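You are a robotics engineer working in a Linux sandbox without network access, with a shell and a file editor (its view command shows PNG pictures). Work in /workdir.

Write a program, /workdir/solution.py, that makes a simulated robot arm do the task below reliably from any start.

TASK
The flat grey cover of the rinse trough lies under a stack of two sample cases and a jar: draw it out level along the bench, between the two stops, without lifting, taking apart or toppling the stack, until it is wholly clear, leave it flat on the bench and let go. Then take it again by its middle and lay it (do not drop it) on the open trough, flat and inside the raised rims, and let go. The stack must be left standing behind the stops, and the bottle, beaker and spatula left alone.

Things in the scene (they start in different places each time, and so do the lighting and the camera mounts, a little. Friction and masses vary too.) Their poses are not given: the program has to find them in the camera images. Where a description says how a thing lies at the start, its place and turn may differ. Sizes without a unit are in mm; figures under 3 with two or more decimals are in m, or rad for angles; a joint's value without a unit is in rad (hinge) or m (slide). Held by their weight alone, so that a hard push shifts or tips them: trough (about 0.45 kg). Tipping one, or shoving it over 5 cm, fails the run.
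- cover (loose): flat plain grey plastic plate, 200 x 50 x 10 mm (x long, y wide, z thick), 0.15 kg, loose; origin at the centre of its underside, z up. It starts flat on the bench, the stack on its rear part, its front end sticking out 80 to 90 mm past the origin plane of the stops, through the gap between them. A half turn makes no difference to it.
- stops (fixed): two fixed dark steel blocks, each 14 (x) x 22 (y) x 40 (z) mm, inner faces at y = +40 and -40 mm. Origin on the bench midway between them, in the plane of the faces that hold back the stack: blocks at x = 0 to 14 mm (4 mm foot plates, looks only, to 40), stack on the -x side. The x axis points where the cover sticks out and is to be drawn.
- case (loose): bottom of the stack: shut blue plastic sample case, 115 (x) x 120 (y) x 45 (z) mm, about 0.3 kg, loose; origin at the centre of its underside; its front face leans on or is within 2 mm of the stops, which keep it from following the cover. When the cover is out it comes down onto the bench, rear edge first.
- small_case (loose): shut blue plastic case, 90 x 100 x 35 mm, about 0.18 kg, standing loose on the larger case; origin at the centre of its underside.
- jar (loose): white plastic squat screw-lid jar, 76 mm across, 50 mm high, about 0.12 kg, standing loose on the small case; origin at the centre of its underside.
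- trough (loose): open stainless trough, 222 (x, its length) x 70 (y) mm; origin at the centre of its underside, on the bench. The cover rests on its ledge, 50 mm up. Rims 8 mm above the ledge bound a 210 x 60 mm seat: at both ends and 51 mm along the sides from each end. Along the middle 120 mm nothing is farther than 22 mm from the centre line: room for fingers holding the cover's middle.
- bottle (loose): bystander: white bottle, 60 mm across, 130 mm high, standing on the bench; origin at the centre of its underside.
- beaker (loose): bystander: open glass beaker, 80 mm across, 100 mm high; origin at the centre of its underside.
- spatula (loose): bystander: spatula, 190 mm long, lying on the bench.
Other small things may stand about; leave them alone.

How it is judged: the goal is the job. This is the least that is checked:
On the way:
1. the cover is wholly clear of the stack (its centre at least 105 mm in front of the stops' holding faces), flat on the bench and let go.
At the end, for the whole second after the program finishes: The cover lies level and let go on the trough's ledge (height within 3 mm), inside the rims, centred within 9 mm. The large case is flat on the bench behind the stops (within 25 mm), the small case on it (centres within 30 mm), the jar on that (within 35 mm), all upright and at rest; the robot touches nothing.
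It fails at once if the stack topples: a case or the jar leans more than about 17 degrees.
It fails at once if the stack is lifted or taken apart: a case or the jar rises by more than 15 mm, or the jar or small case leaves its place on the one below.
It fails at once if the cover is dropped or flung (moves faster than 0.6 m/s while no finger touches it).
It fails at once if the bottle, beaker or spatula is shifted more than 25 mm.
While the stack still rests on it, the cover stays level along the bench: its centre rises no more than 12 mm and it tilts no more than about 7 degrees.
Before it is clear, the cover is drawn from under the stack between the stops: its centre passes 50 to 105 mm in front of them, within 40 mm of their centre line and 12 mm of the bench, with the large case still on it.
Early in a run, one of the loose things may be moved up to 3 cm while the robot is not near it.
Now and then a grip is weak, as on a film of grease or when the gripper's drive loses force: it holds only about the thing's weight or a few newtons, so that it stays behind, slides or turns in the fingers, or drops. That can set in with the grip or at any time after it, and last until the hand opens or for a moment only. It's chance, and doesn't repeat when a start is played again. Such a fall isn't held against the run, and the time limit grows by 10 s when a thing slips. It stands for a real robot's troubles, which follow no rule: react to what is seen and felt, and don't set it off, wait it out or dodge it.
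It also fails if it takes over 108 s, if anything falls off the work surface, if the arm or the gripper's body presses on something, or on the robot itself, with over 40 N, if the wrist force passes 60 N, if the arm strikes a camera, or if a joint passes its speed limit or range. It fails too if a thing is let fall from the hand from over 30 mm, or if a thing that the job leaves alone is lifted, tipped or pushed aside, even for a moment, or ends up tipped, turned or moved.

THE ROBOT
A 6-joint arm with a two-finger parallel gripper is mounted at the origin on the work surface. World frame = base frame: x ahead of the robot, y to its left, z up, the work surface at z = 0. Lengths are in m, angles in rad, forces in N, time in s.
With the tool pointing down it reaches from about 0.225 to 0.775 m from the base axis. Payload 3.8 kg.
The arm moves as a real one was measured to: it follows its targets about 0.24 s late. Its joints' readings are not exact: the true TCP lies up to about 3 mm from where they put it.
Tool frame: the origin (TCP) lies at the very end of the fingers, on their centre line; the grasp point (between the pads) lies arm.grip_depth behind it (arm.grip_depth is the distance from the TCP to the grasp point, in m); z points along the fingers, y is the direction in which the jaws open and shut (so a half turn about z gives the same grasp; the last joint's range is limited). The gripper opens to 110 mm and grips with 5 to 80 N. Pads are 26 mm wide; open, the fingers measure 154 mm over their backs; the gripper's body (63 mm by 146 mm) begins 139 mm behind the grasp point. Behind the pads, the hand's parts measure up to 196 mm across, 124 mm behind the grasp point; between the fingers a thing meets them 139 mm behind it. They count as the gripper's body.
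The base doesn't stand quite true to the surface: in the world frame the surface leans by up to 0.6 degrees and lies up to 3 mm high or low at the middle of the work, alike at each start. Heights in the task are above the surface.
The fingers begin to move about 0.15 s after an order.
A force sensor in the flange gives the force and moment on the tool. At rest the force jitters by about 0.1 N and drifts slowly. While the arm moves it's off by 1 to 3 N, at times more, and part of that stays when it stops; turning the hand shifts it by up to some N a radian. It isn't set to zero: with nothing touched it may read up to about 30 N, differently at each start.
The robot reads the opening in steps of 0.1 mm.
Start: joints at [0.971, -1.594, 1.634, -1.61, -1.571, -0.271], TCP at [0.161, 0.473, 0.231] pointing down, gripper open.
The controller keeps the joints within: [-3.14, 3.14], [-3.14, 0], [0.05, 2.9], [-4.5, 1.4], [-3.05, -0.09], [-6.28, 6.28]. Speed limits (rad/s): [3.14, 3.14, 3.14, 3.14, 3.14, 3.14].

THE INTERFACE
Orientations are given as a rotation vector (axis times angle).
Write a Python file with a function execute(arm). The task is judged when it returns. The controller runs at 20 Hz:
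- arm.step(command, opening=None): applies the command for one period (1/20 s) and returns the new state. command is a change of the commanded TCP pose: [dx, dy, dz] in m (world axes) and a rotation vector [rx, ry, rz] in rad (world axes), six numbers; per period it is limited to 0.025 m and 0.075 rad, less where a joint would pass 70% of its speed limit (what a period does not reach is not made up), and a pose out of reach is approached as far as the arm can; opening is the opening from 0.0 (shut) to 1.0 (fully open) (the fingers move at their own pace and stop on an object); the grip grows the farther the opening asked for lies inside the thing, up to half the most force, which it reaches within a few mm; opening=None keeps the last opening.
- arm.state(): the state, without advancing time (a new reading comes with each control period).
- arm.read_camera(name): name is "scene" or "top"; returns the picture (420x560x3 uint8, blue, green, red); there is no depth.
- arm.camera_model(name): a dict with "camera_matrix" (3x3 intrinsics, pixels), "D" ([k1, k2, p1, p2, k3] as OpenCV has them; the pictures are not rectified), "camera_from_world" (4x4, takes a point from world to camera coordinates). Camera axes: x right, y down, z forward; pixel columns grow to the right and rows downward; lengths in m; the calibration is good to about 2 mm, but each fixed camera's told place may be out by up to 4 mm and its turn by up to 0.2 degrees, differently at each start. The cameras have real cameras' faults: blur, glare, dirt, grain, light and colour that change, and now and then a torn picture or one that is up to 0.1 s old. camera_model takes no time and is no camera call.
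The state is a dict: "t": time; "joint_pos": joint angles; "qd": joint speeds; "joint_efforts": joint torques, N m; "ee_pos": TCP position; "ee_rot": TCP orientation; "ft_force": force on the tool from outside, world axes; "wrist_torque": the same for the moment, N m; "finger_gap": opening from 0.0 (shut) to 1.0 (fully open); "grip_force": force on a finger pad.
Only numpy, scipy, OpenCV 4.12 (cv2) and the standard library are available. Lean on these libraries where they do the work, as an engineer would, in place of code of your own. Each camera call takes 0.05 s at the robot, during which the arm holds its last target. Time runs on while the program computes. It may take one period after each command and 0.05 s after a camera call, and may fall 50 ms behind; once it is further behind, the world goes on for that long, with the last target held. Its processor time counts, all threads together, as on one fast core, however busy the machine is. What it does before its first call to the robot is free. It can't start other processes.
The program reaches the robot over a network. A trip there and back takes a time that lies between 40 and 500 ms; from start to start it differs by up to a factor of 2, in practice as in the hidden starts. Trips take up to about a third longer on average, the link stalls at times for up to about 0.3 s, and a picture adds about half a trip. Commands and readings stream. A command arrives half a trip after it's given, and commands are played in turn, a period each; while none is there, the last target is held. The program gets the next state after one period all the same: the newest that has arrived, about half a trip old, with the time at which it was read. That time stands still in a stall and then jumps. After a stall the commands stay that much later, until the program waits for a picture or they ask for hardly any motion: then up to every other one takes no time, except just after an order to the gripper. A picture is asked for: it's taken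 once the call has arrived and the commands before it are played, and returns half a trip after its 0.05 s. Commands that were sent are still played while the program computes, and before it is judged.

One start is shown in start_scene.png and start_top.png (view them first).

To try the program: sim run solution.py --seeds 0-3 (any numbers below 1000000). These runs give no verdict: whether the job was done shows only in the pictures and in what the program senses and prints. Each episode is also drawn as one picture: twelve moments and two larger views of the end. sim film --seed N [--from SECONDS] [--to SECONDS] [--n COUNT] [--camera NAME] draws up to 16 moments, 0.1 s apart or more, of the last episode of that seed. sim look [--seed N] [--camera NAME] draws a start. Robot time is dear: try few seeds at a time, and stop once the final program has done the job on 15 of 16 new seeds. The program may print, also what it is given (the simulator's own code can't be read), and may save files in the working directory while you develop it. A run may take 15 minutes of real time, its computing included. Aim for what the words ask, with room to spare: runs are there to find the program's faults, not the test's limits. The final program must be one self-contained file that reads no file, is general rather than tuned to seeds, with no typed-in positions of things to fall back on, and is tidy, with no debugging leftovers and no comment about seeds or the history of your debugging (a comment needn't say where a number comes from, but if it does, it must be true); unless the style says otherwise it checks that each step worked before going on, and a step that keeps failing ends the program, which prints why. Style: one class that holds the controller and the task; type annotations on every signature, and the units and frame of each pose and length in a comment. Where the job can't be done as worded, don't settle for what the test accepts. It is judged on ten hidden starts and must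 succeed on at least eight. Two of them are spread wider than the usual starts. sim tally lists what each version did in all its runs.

```bash
cd /workdir; ls -la; sim --help; nproc; python3 -V
```

View /workdir/start_scene.png

View /workdir/start_top.png

```text
total 760
drwxr-xr-x  3 agent agent   4096 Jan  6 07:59 .
drwxr-xr-x 23 root  root    4096 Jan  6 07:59 ..
drwxr-xr-x  2 agent agent   4096 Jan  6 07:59 pics
-rw-r--r--  1 agent agent 412589 Jan  1  1970 start_scene.png
-rw-r--r--  1 agent agent 349230 Jan  1  1970 start_top.png
usage: sim [-h] {run,look,film,tally} ...

positional arguments:
  {run,look,film,tally}

options:
  -h, --help            show this help message and exit
4
Python 3.13.15
```

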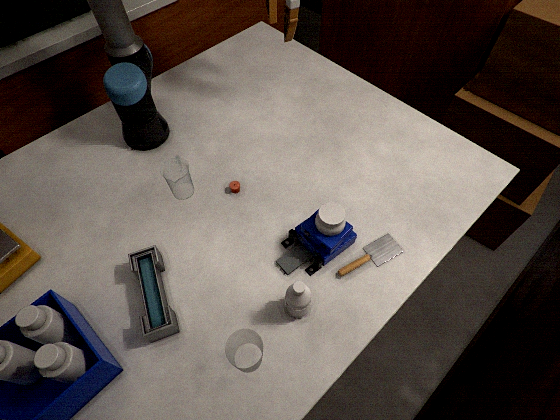

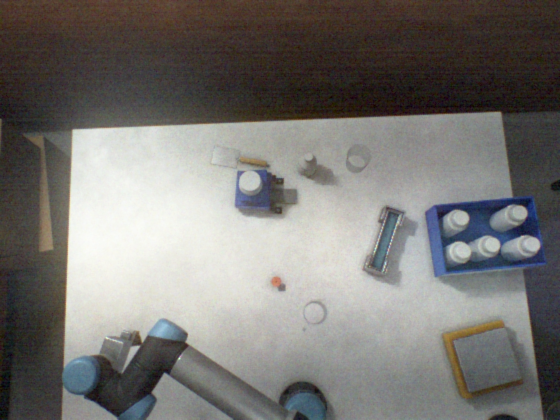

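```bash
cd /workdir; for c in run look film tally; do sim $c --help; done; ls pics; python3 -c "import cv2,scipy,numpy;print(cv2.__version__,scipy.__version__,numpy.__version__)"; pip list 2>/dev/null
```

```bash
cd /workdir; time sim look --seed 1; sim look --seed 1 --camera top; ls -la pics
```

```text
usage: sim run [-h] [--seeds SEEDS] [--film] program

positional arguments:
  program

options:
  -h, --help     show this help message and exit
  --seeds SEEDS
  --film
usage: sim look [-h] [--seed SEED] [--camera CAMERA]

options:
  -h, --help       show this help message and exit
  --seed SEED
  --camera CAMERA
usage: sim film [-h] [--seed SEED] [--from START] [--to STOP] [--n N]
                [--camera CAMERA]

options:
  -h, --help       show this help message and exit
  --seed SEED
  --from START
  --to STOP
  --n N
  --camera CAMERA
usage: sim tally [-h] [program]

positional arguments:
  program

options:
  -h, --help  show this help message and exit
4.12.0 1.16.1 2.3.5
```

```text
picture: /workdir/pics/look_1.png
picture: /workdir/pics/look_2.png
total 528
drwxr-xr-x 2 agent agent   4096 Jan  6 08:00 .
drwxr-xr-x 3 agent agent   4096 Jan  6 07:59 ..
-rw-r--r-- 1 agent agent 306657 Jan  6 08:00 look_1.png
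-rw-r--r-- 1 agent agent 223850 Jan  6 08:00 look_2.png

real	0m2.136s
user	0m0.016s
sys	0m0.012s
```

View /workdir/pics/look_1.png

View /workdir/pics/look_2.png

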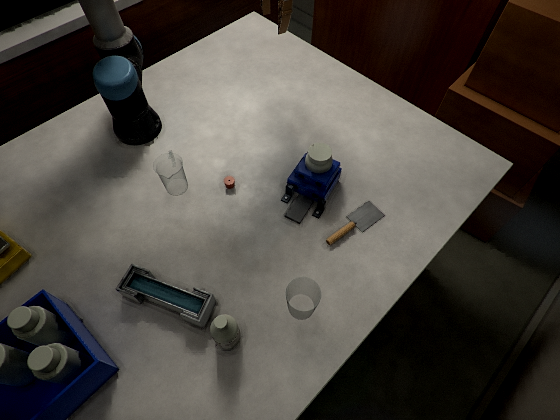

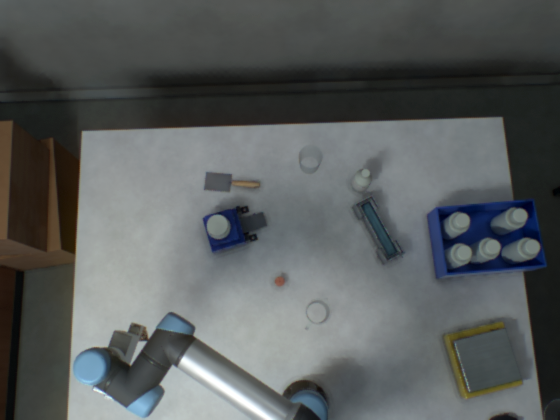

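```bash
cd /workdir; mkdir -p data; cat > cap.py <<'E'
import numpy as np, pickle, time, os
def execute(arm):
    d={'models':{n:arm.camera_model(n) for n in('scene','top')},'img':{'scene':[],'top':[]},'st':[arm.state()]}
    for i in range(4):
        for n in('scene','top'):
            d['img'][n].append(arm.read_camera(n)); d['st'].append(arm.state())
    k=len(os.listdir('/workdir/data'))
    pickle.dump(d,open(f'/workdir/data/c{time.time():.3f}.pkl','wb'))
    print([round(s['t'],2) for s in d['st']], arm.grip_depth)
    if k==0: print(d['models'],d['st'][0],[a for a in dir(arm) if a[0]!='_'])
E
time sim run cap.py --seeds 0-3; ls data
```

```text
seed 0: ran (5.43 s)
  peaks (forces smoothed over 0.04 s; joint_speed as a share of its limit): {'wrist_N': 0.04, 'joint_speed': 0.0}
  printed:
    [0.0, 0.36, 0.88, 1.39, 1.93, 2.44, 2.95, 3.48, 3.98] 0.0189
seed 1: ran (5.8 s)
  peaks (forces smoothed over 0.04 s; joint_speed as a share of its limit): {'wrist_N': 0.04, 'joint_speed': 0.0}
  printed:
    [0.0, 0.38, 0.95, 1.51, 2.06, 2.62, 3.22, 3.77, 4.33] 0.0189
seed 2: ran (4.63 s)
  peaks (forces smoothed over 0.04 s; joint_speed as a share of its limit): {'wrist_N': 0.04, 'joint_speed': 0.0}
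  printed:
    [0.0, 0.3, 0.72, 1.12, 1.55, 1.97, 2.36, 2.79, 3.19] 0.0189
seed 3: ran (4.28 s)
  peaks (forces smoothed over 0.04 s; joint_speed as a share of its limit): {'wrist_N': 0.04, 'joint_speed': 0.0}
  printed:
    [0.0, 0.27, 0.62, 1.02, 1.39, 1.75, 2.14, 2.51, 2.88] 0.0189
    {'scene': {'camera_matrix': array([[361.52083333,   0.        , 279.5       ],
           [  0.        , 361.52083333, 209.5       ],
           [  0.        ,   0.        ,   1.        ]]), 'D': array([-0.,  0.,  0.,  0.,  0.]), 'camera_from_world': array([[ 0.67508296,  0.73773466, -0.00325138, -0.44538166],
           [ 0.64107138, -0.58879838, -0.49228442, -0.31802141],
           [-0.36508968,  0.33024846, -0.87042833,  1.22630684],
           [ 0.        ,  0.        ,  0.        ,  1.        ]])}, 'top': {'camera_matrix': array([[535.12666667,   0.        , 278.66      ],
           [  0.        , 534.75333333, 213.88666667],
           [  0.        ,   0.        ,   1.        ]]), 'D': array([0., 0., 0., 0., 0.]), 'camera_from_world': array([[ 2.28982760e-02, -9.99728365e-01,  4.34345953e-03,
             6.58151855e-02],
           [-9.78818117e-01, -2.33030424e-02, -2.03401236e-01,
             5.87265030e-01],
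           [ 2.03447201e-01,  4.06080768e-04, -9.79085835e-01,
             1.70439029e+00],
           [ 0.00000000e+00,  0.00000000e+00,  0.00000000e+00,
             1.00000000e+00]])}} {'t': 0.0, 'joint_pos': array([ 0.970704, -1.594296,  1.6338  , -1.610304, -1.5708  , -0.271296]), 'qd': array([-2.65965035e-04,  5.76386577e-04,  2.84717259e-04, -2.03086788e-04,
           -8.38762985e-05, -8.77495464e-04]), 'joint_efforts': array([ 1.95610900e-01, -2.33785047e+01, -2.45766529e+01, -2.81951887e+00,
            2.59513148e-02, -1.42396284e-03]), 'ee_pos': array([0.1614431 , 0.47321806, 0.23110148]), 'ee_rot': array([-1.82792901e+00,  2.55504410e+00, -3.44375961e-06]), 'ft_force': array([4.53397699, 0.04023667, 0.53761584]), 'wrist_torque': array([-0.00978056, -0.05464965,  0.03676631]), 'grip_force': 0.0, 'finger_gap': 0.9995294117647059} ['Unreachable', 'camera_model', 'grip_depth', 'read_camera', 'state', 'step']
4 run
c1799222446.683.pkl
c1799222446.825.pkl
c1799222446.960.pkl
c1799222447.705.pkl

real	0m7.712s
user	0m0.025s
sys	0m0.004s
```

```bash
cd /workdir; sed -i 's/range(4)/range(3)/' cap.py; sim run cap.py --seeds 4-19 | grep -c ran; cat > mont.py <<'E'
import pickle,glob,cv2,numpy as np
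fs=sorted(glob.glob('data/*.pkl'))
def ortho(d,n,z=0.0,s=0.002):
    m=d['models'][n]; im=np.mean(d['img'][n],0).astype(np.uint8)
    xs=np.arange(0.9,0.1,-s); ys=np.arange(0.5,-0.5,-s)
    X,Y=np.meshgrid(xs,ys,indexing='ij')
    P=np.stack([X,Y,X*0+z,X*0+1],-1)@m['camera_from_world'].T
    uv=P[...,:3]@m['camera_matrix'].T; uv=(uv[...,:2]/uv[...,2:]).astype(np.float32)
    return cv2.remap(im,uv[...,0],uv[...,1],cv2.INTER_CUBIC)
if __name__=='__main__':
  for k in range(0,len(fs),12):
    T=[]
    for i,f in enumerate(fs[k:k+12]):
        d=pickle.load(open(f,'rb')); o=ortho(d,'top'); cv2.putText(o,str(k+i),(5,20),0,.7,(0,255,0),2); T.append(o)
        print(k+i,[np.round(np.linalg.inv(d['models'][n]['camera_from_world'])[:3,3],3) for n in('scene','top')],d['models']['top']['D'],d['models']['scene']['camera_matrix'][0,0])
    while len(T)%4:T.append(T[0]*0)
    cv2.imwrite(f'm{k//12}.png',np.vstack([np.hstack(T[i:i+4]) for i in range(0,len(T),4)]))
E
python3 mont.py
```

View /workdir/m0.png

View /workdir/m1.png

```text
16
0 [array([ 0.952, -0.264,  0.909]), array([0.227, 0.079, 1.788])] [0. 0. 0. 0. 0.] 361.52083333333337
1 [array([ 0.936, -0.274,  0.884]), array([0.204, 0.078, 1.783])] [0. 0. 0. 0. 0.] 361.52083333333337
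2 [array([ 0.954, -0.248,  0.908]), array([0.213, 0.096, 1.786])] [0. 0. 0. 0. 0.] 361.52083333333337
3 [array([ 0.934, -0.252,  0.92 ]), array([0.219, 0.068, 1.761])] [0. 0. 0. 0. 0.] 361.52083333333337
4 [array([ 0.935, -0.26 ,  0.913]), array([0.241, 0.064, 1.776])] [0. 0. 0. 0. 0.] 361.52083333333337
5 [array([ 0.95 , -0.238,  0.907]), array([0.204, 0.065, 1.788])] [0. 0. 0. 0. 0.] 361.52083333333337
6 [array([ 0.929, -0.271,  0.883]), array([0.201, 0.069, 1.767])] [0. 0. 0. 0. 0.] 361.52083333333337
7 [array([ 0.939, -0.266,  0.907]), array([0.213, 0.09 , 1.775])] [0. 0. 0. 0. 0.] 361.52083333333337
8 [array([ 0.966, -0.254,  0.883]), array([0.235, 0.088, 1.778])] [0. 0. 0. 0. 0.] 361.52083333333337
9 [array([ 0.943, -0.246,  0.894]), array([0.212, 0.077, 1.787])] [0. 0. 0. 0. 0.] 361.52083333333337
10 [array([ 0.937, -0.249,  0.905]), array([0.239, 0.07 , 1.794])] [0. 0. 0. 0. 0.] 361.52083333333337
11 [array([ 0.929, -0.236,  0.907]), array([0.211, 0.07 , 1.793])] [0. 0. 0. 0. 0.] 361.52083333333337
12 [array([ 0.941, -0.248,  0.918]), array([0.223, 0.085, 1.776])] [0. 0. 0. 0. 0.] 361.52083333333337
13 [array([ 0.959, -0.253,  0.911]), array([0.237, 0.075, 1.789])] [0. 0. 0. 0. 0.] 361.52083333333337
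14 [array([ 0.953, -0.264,  0.901]), array([0.234, 0.076, 1.78 ])] [0. 0. 0. 0. 0.] 361.52083333333337
15 [array([ 0.936, -0.277,  0.894]), array([0.209, 0.083, 1.787])] [0. 0. 0. 0. 0.] 361.52083333333337
16 [array([ 0.958, -0.257,  0.896]), array([0.215, 0.056, 1.785])] [0. 0. 0. 0. 0.] 361.52083333333337
17 [array([ 0.946, -0.25 ,  0.888]), array([0.223, 0.061, 1.788])] [0. 0. 0. 0. 0.] 361.52083333333337
18 [array([ 0.946, -0.27 ,  0.906]), array([0.242, 0.089, 1.773])] [0. 0. 0. 0. 0.] 361.52083333333337
19 [array([ 0.963, -0.261,  0.898]), array([0.235, 0.07 , 1.783])] [0. 0. 0. 0. 0.] 361.52083333333337
```

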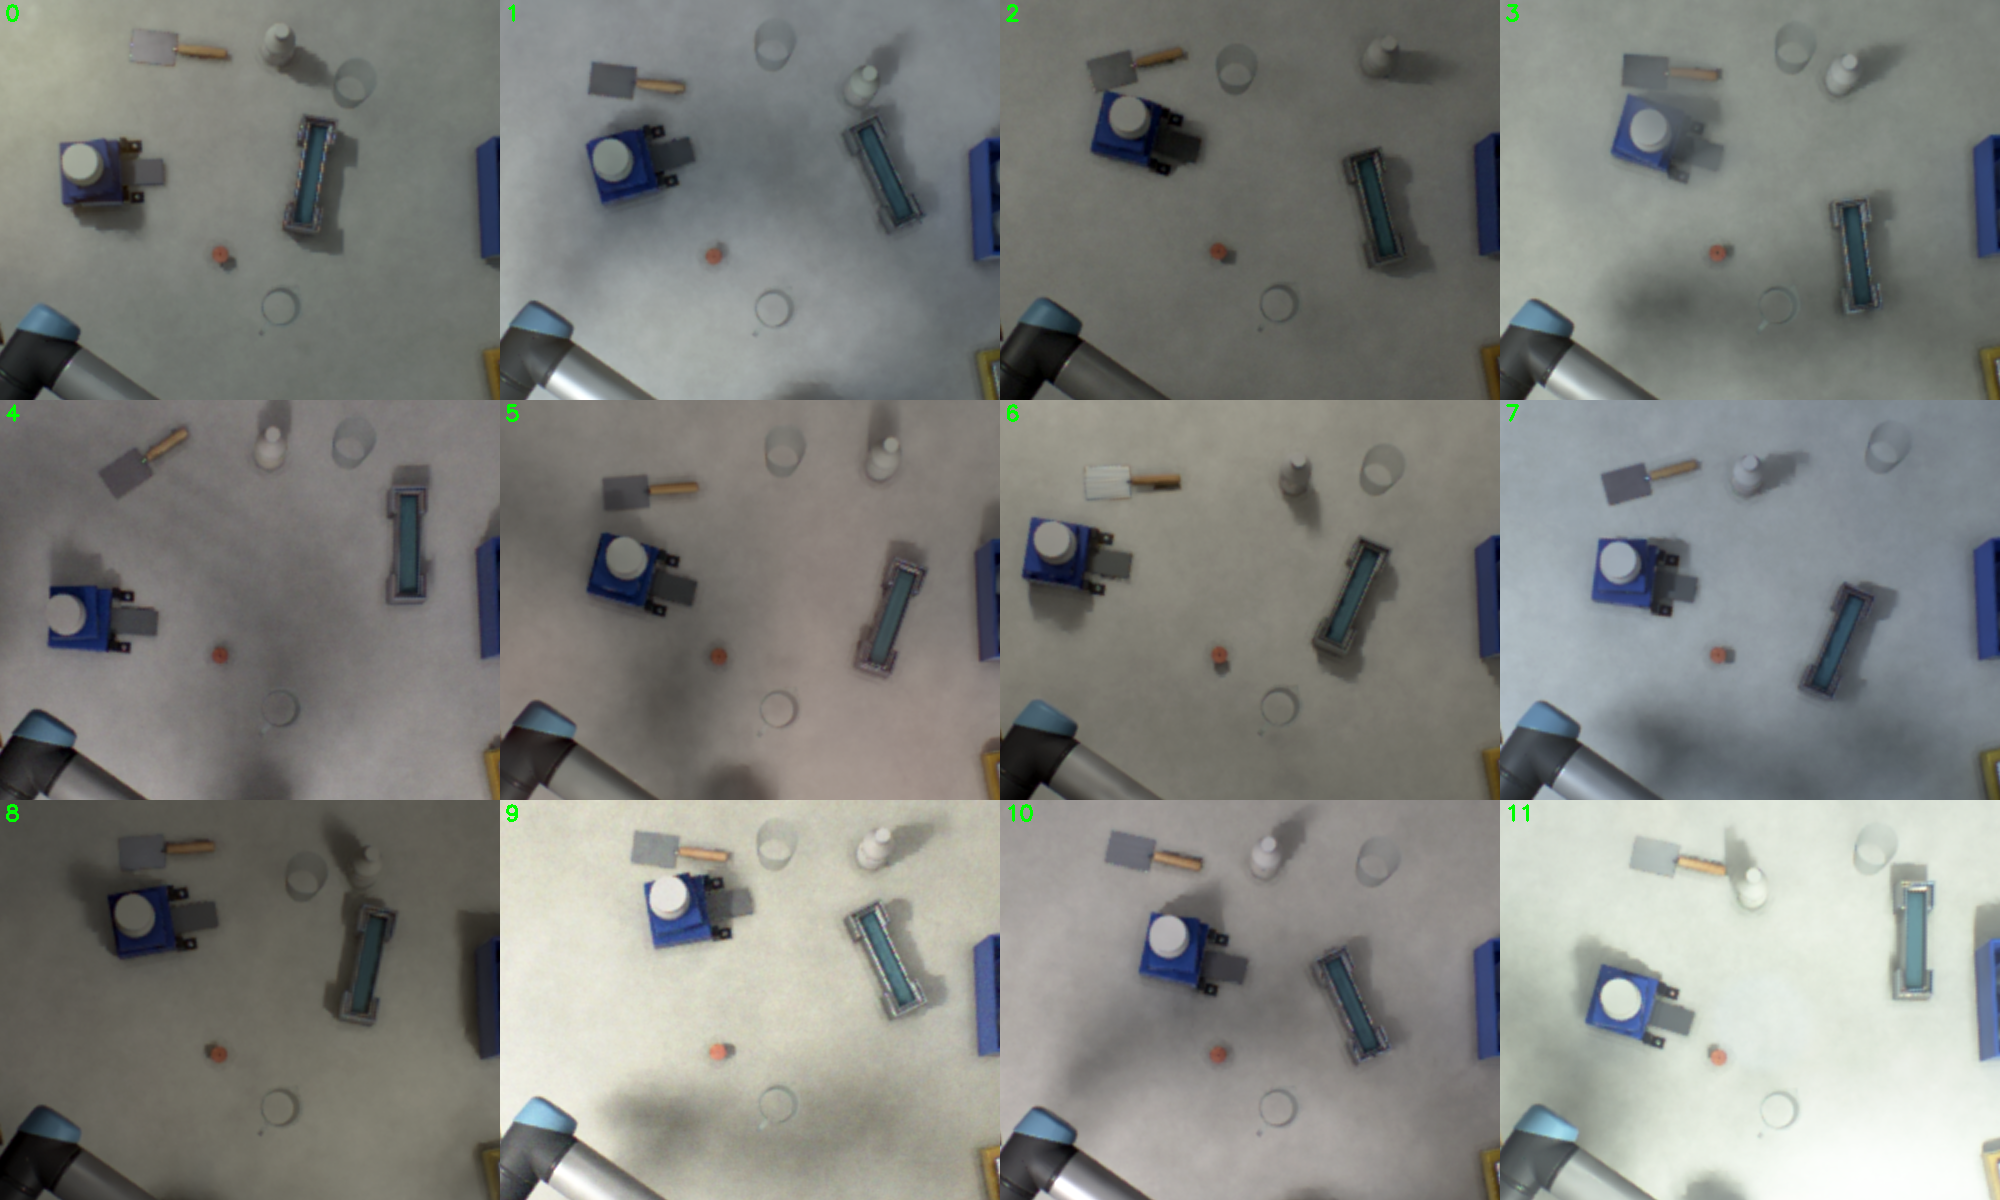

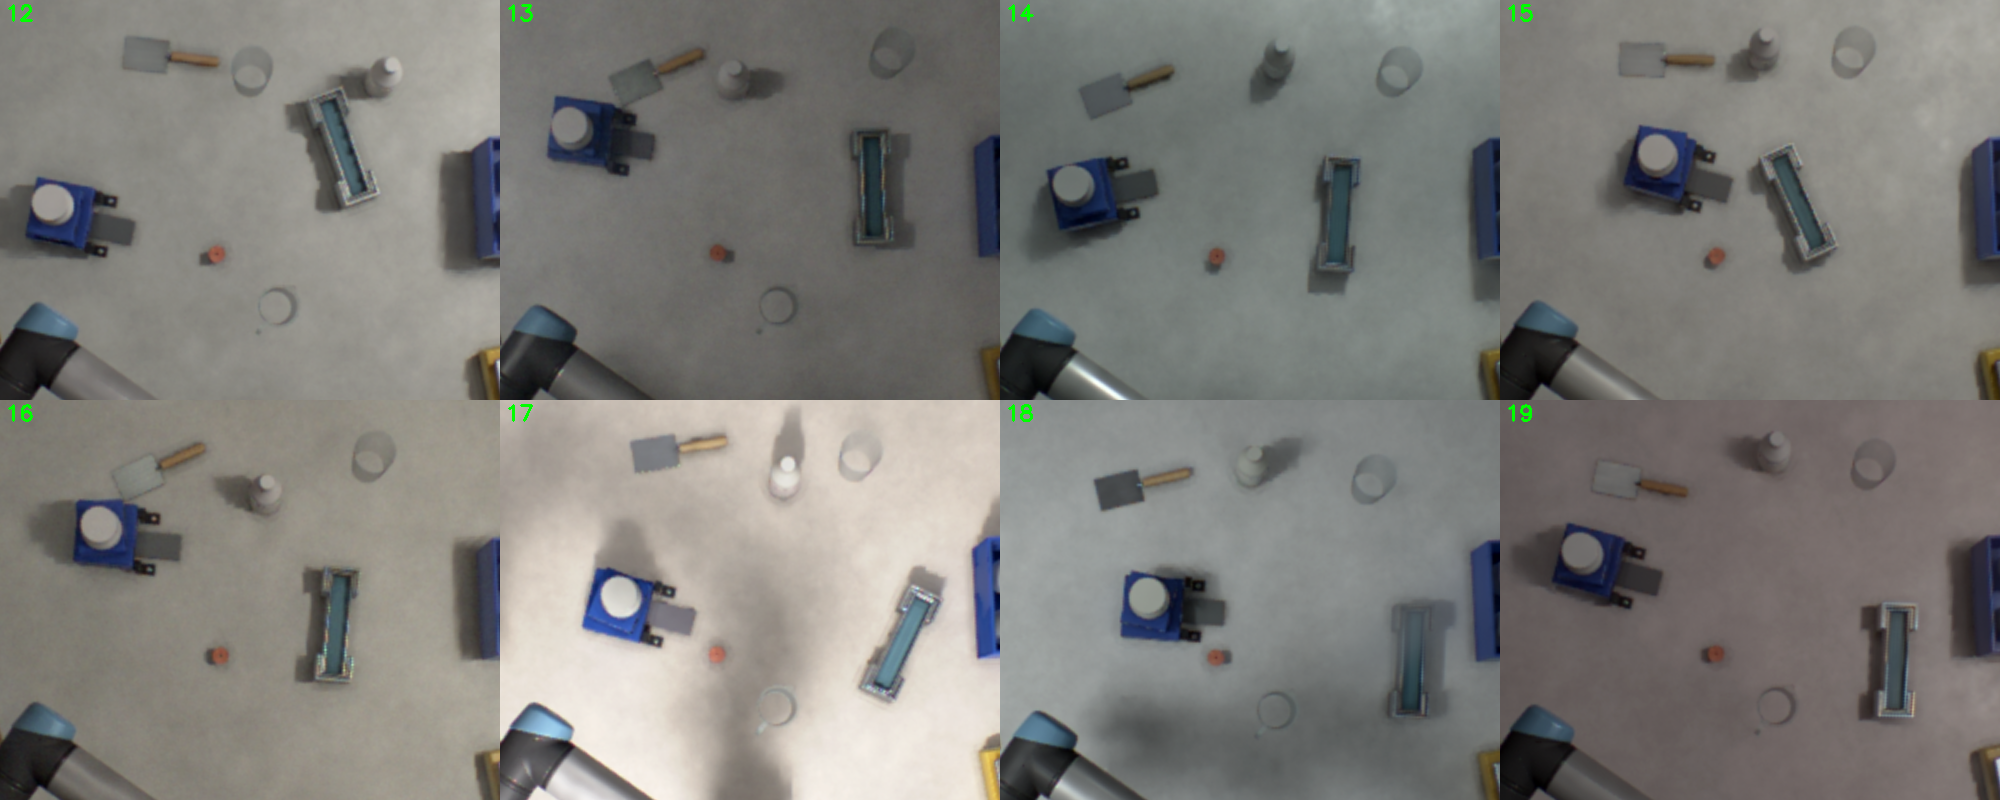

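```bash
cd /workdir; cat > z.py <<'E'
import pickle,glob,cv2,numpy as np,sys
fs=sorted(glob.glob('data/*.pkl'))
T=[]
for i in map(int,sys.argv[1:]):
    d=pickle.load(open(fs[i],'rb'))
    a=np.mean(d['img']['scene'],0)[150:370,90:390]; b=np.mean(d['img']['top'],0)[130:350,170:470]
    T.append(np.hstack([cv2.resize(np.clip(x*170/np.median(x),0,255).astype(np.uint8),None,fx=3.3,fy=3.3,interpolation=cv2.INTER_CUBIC) for x in(a,b)]))
cv2.imwrite('z.png',np.vstack(T))
E
python3 z.py 15 3; cp z.png z1.png; python3 z.py 11 18
```

View /workdir/z1.png

View /workdir/z.png

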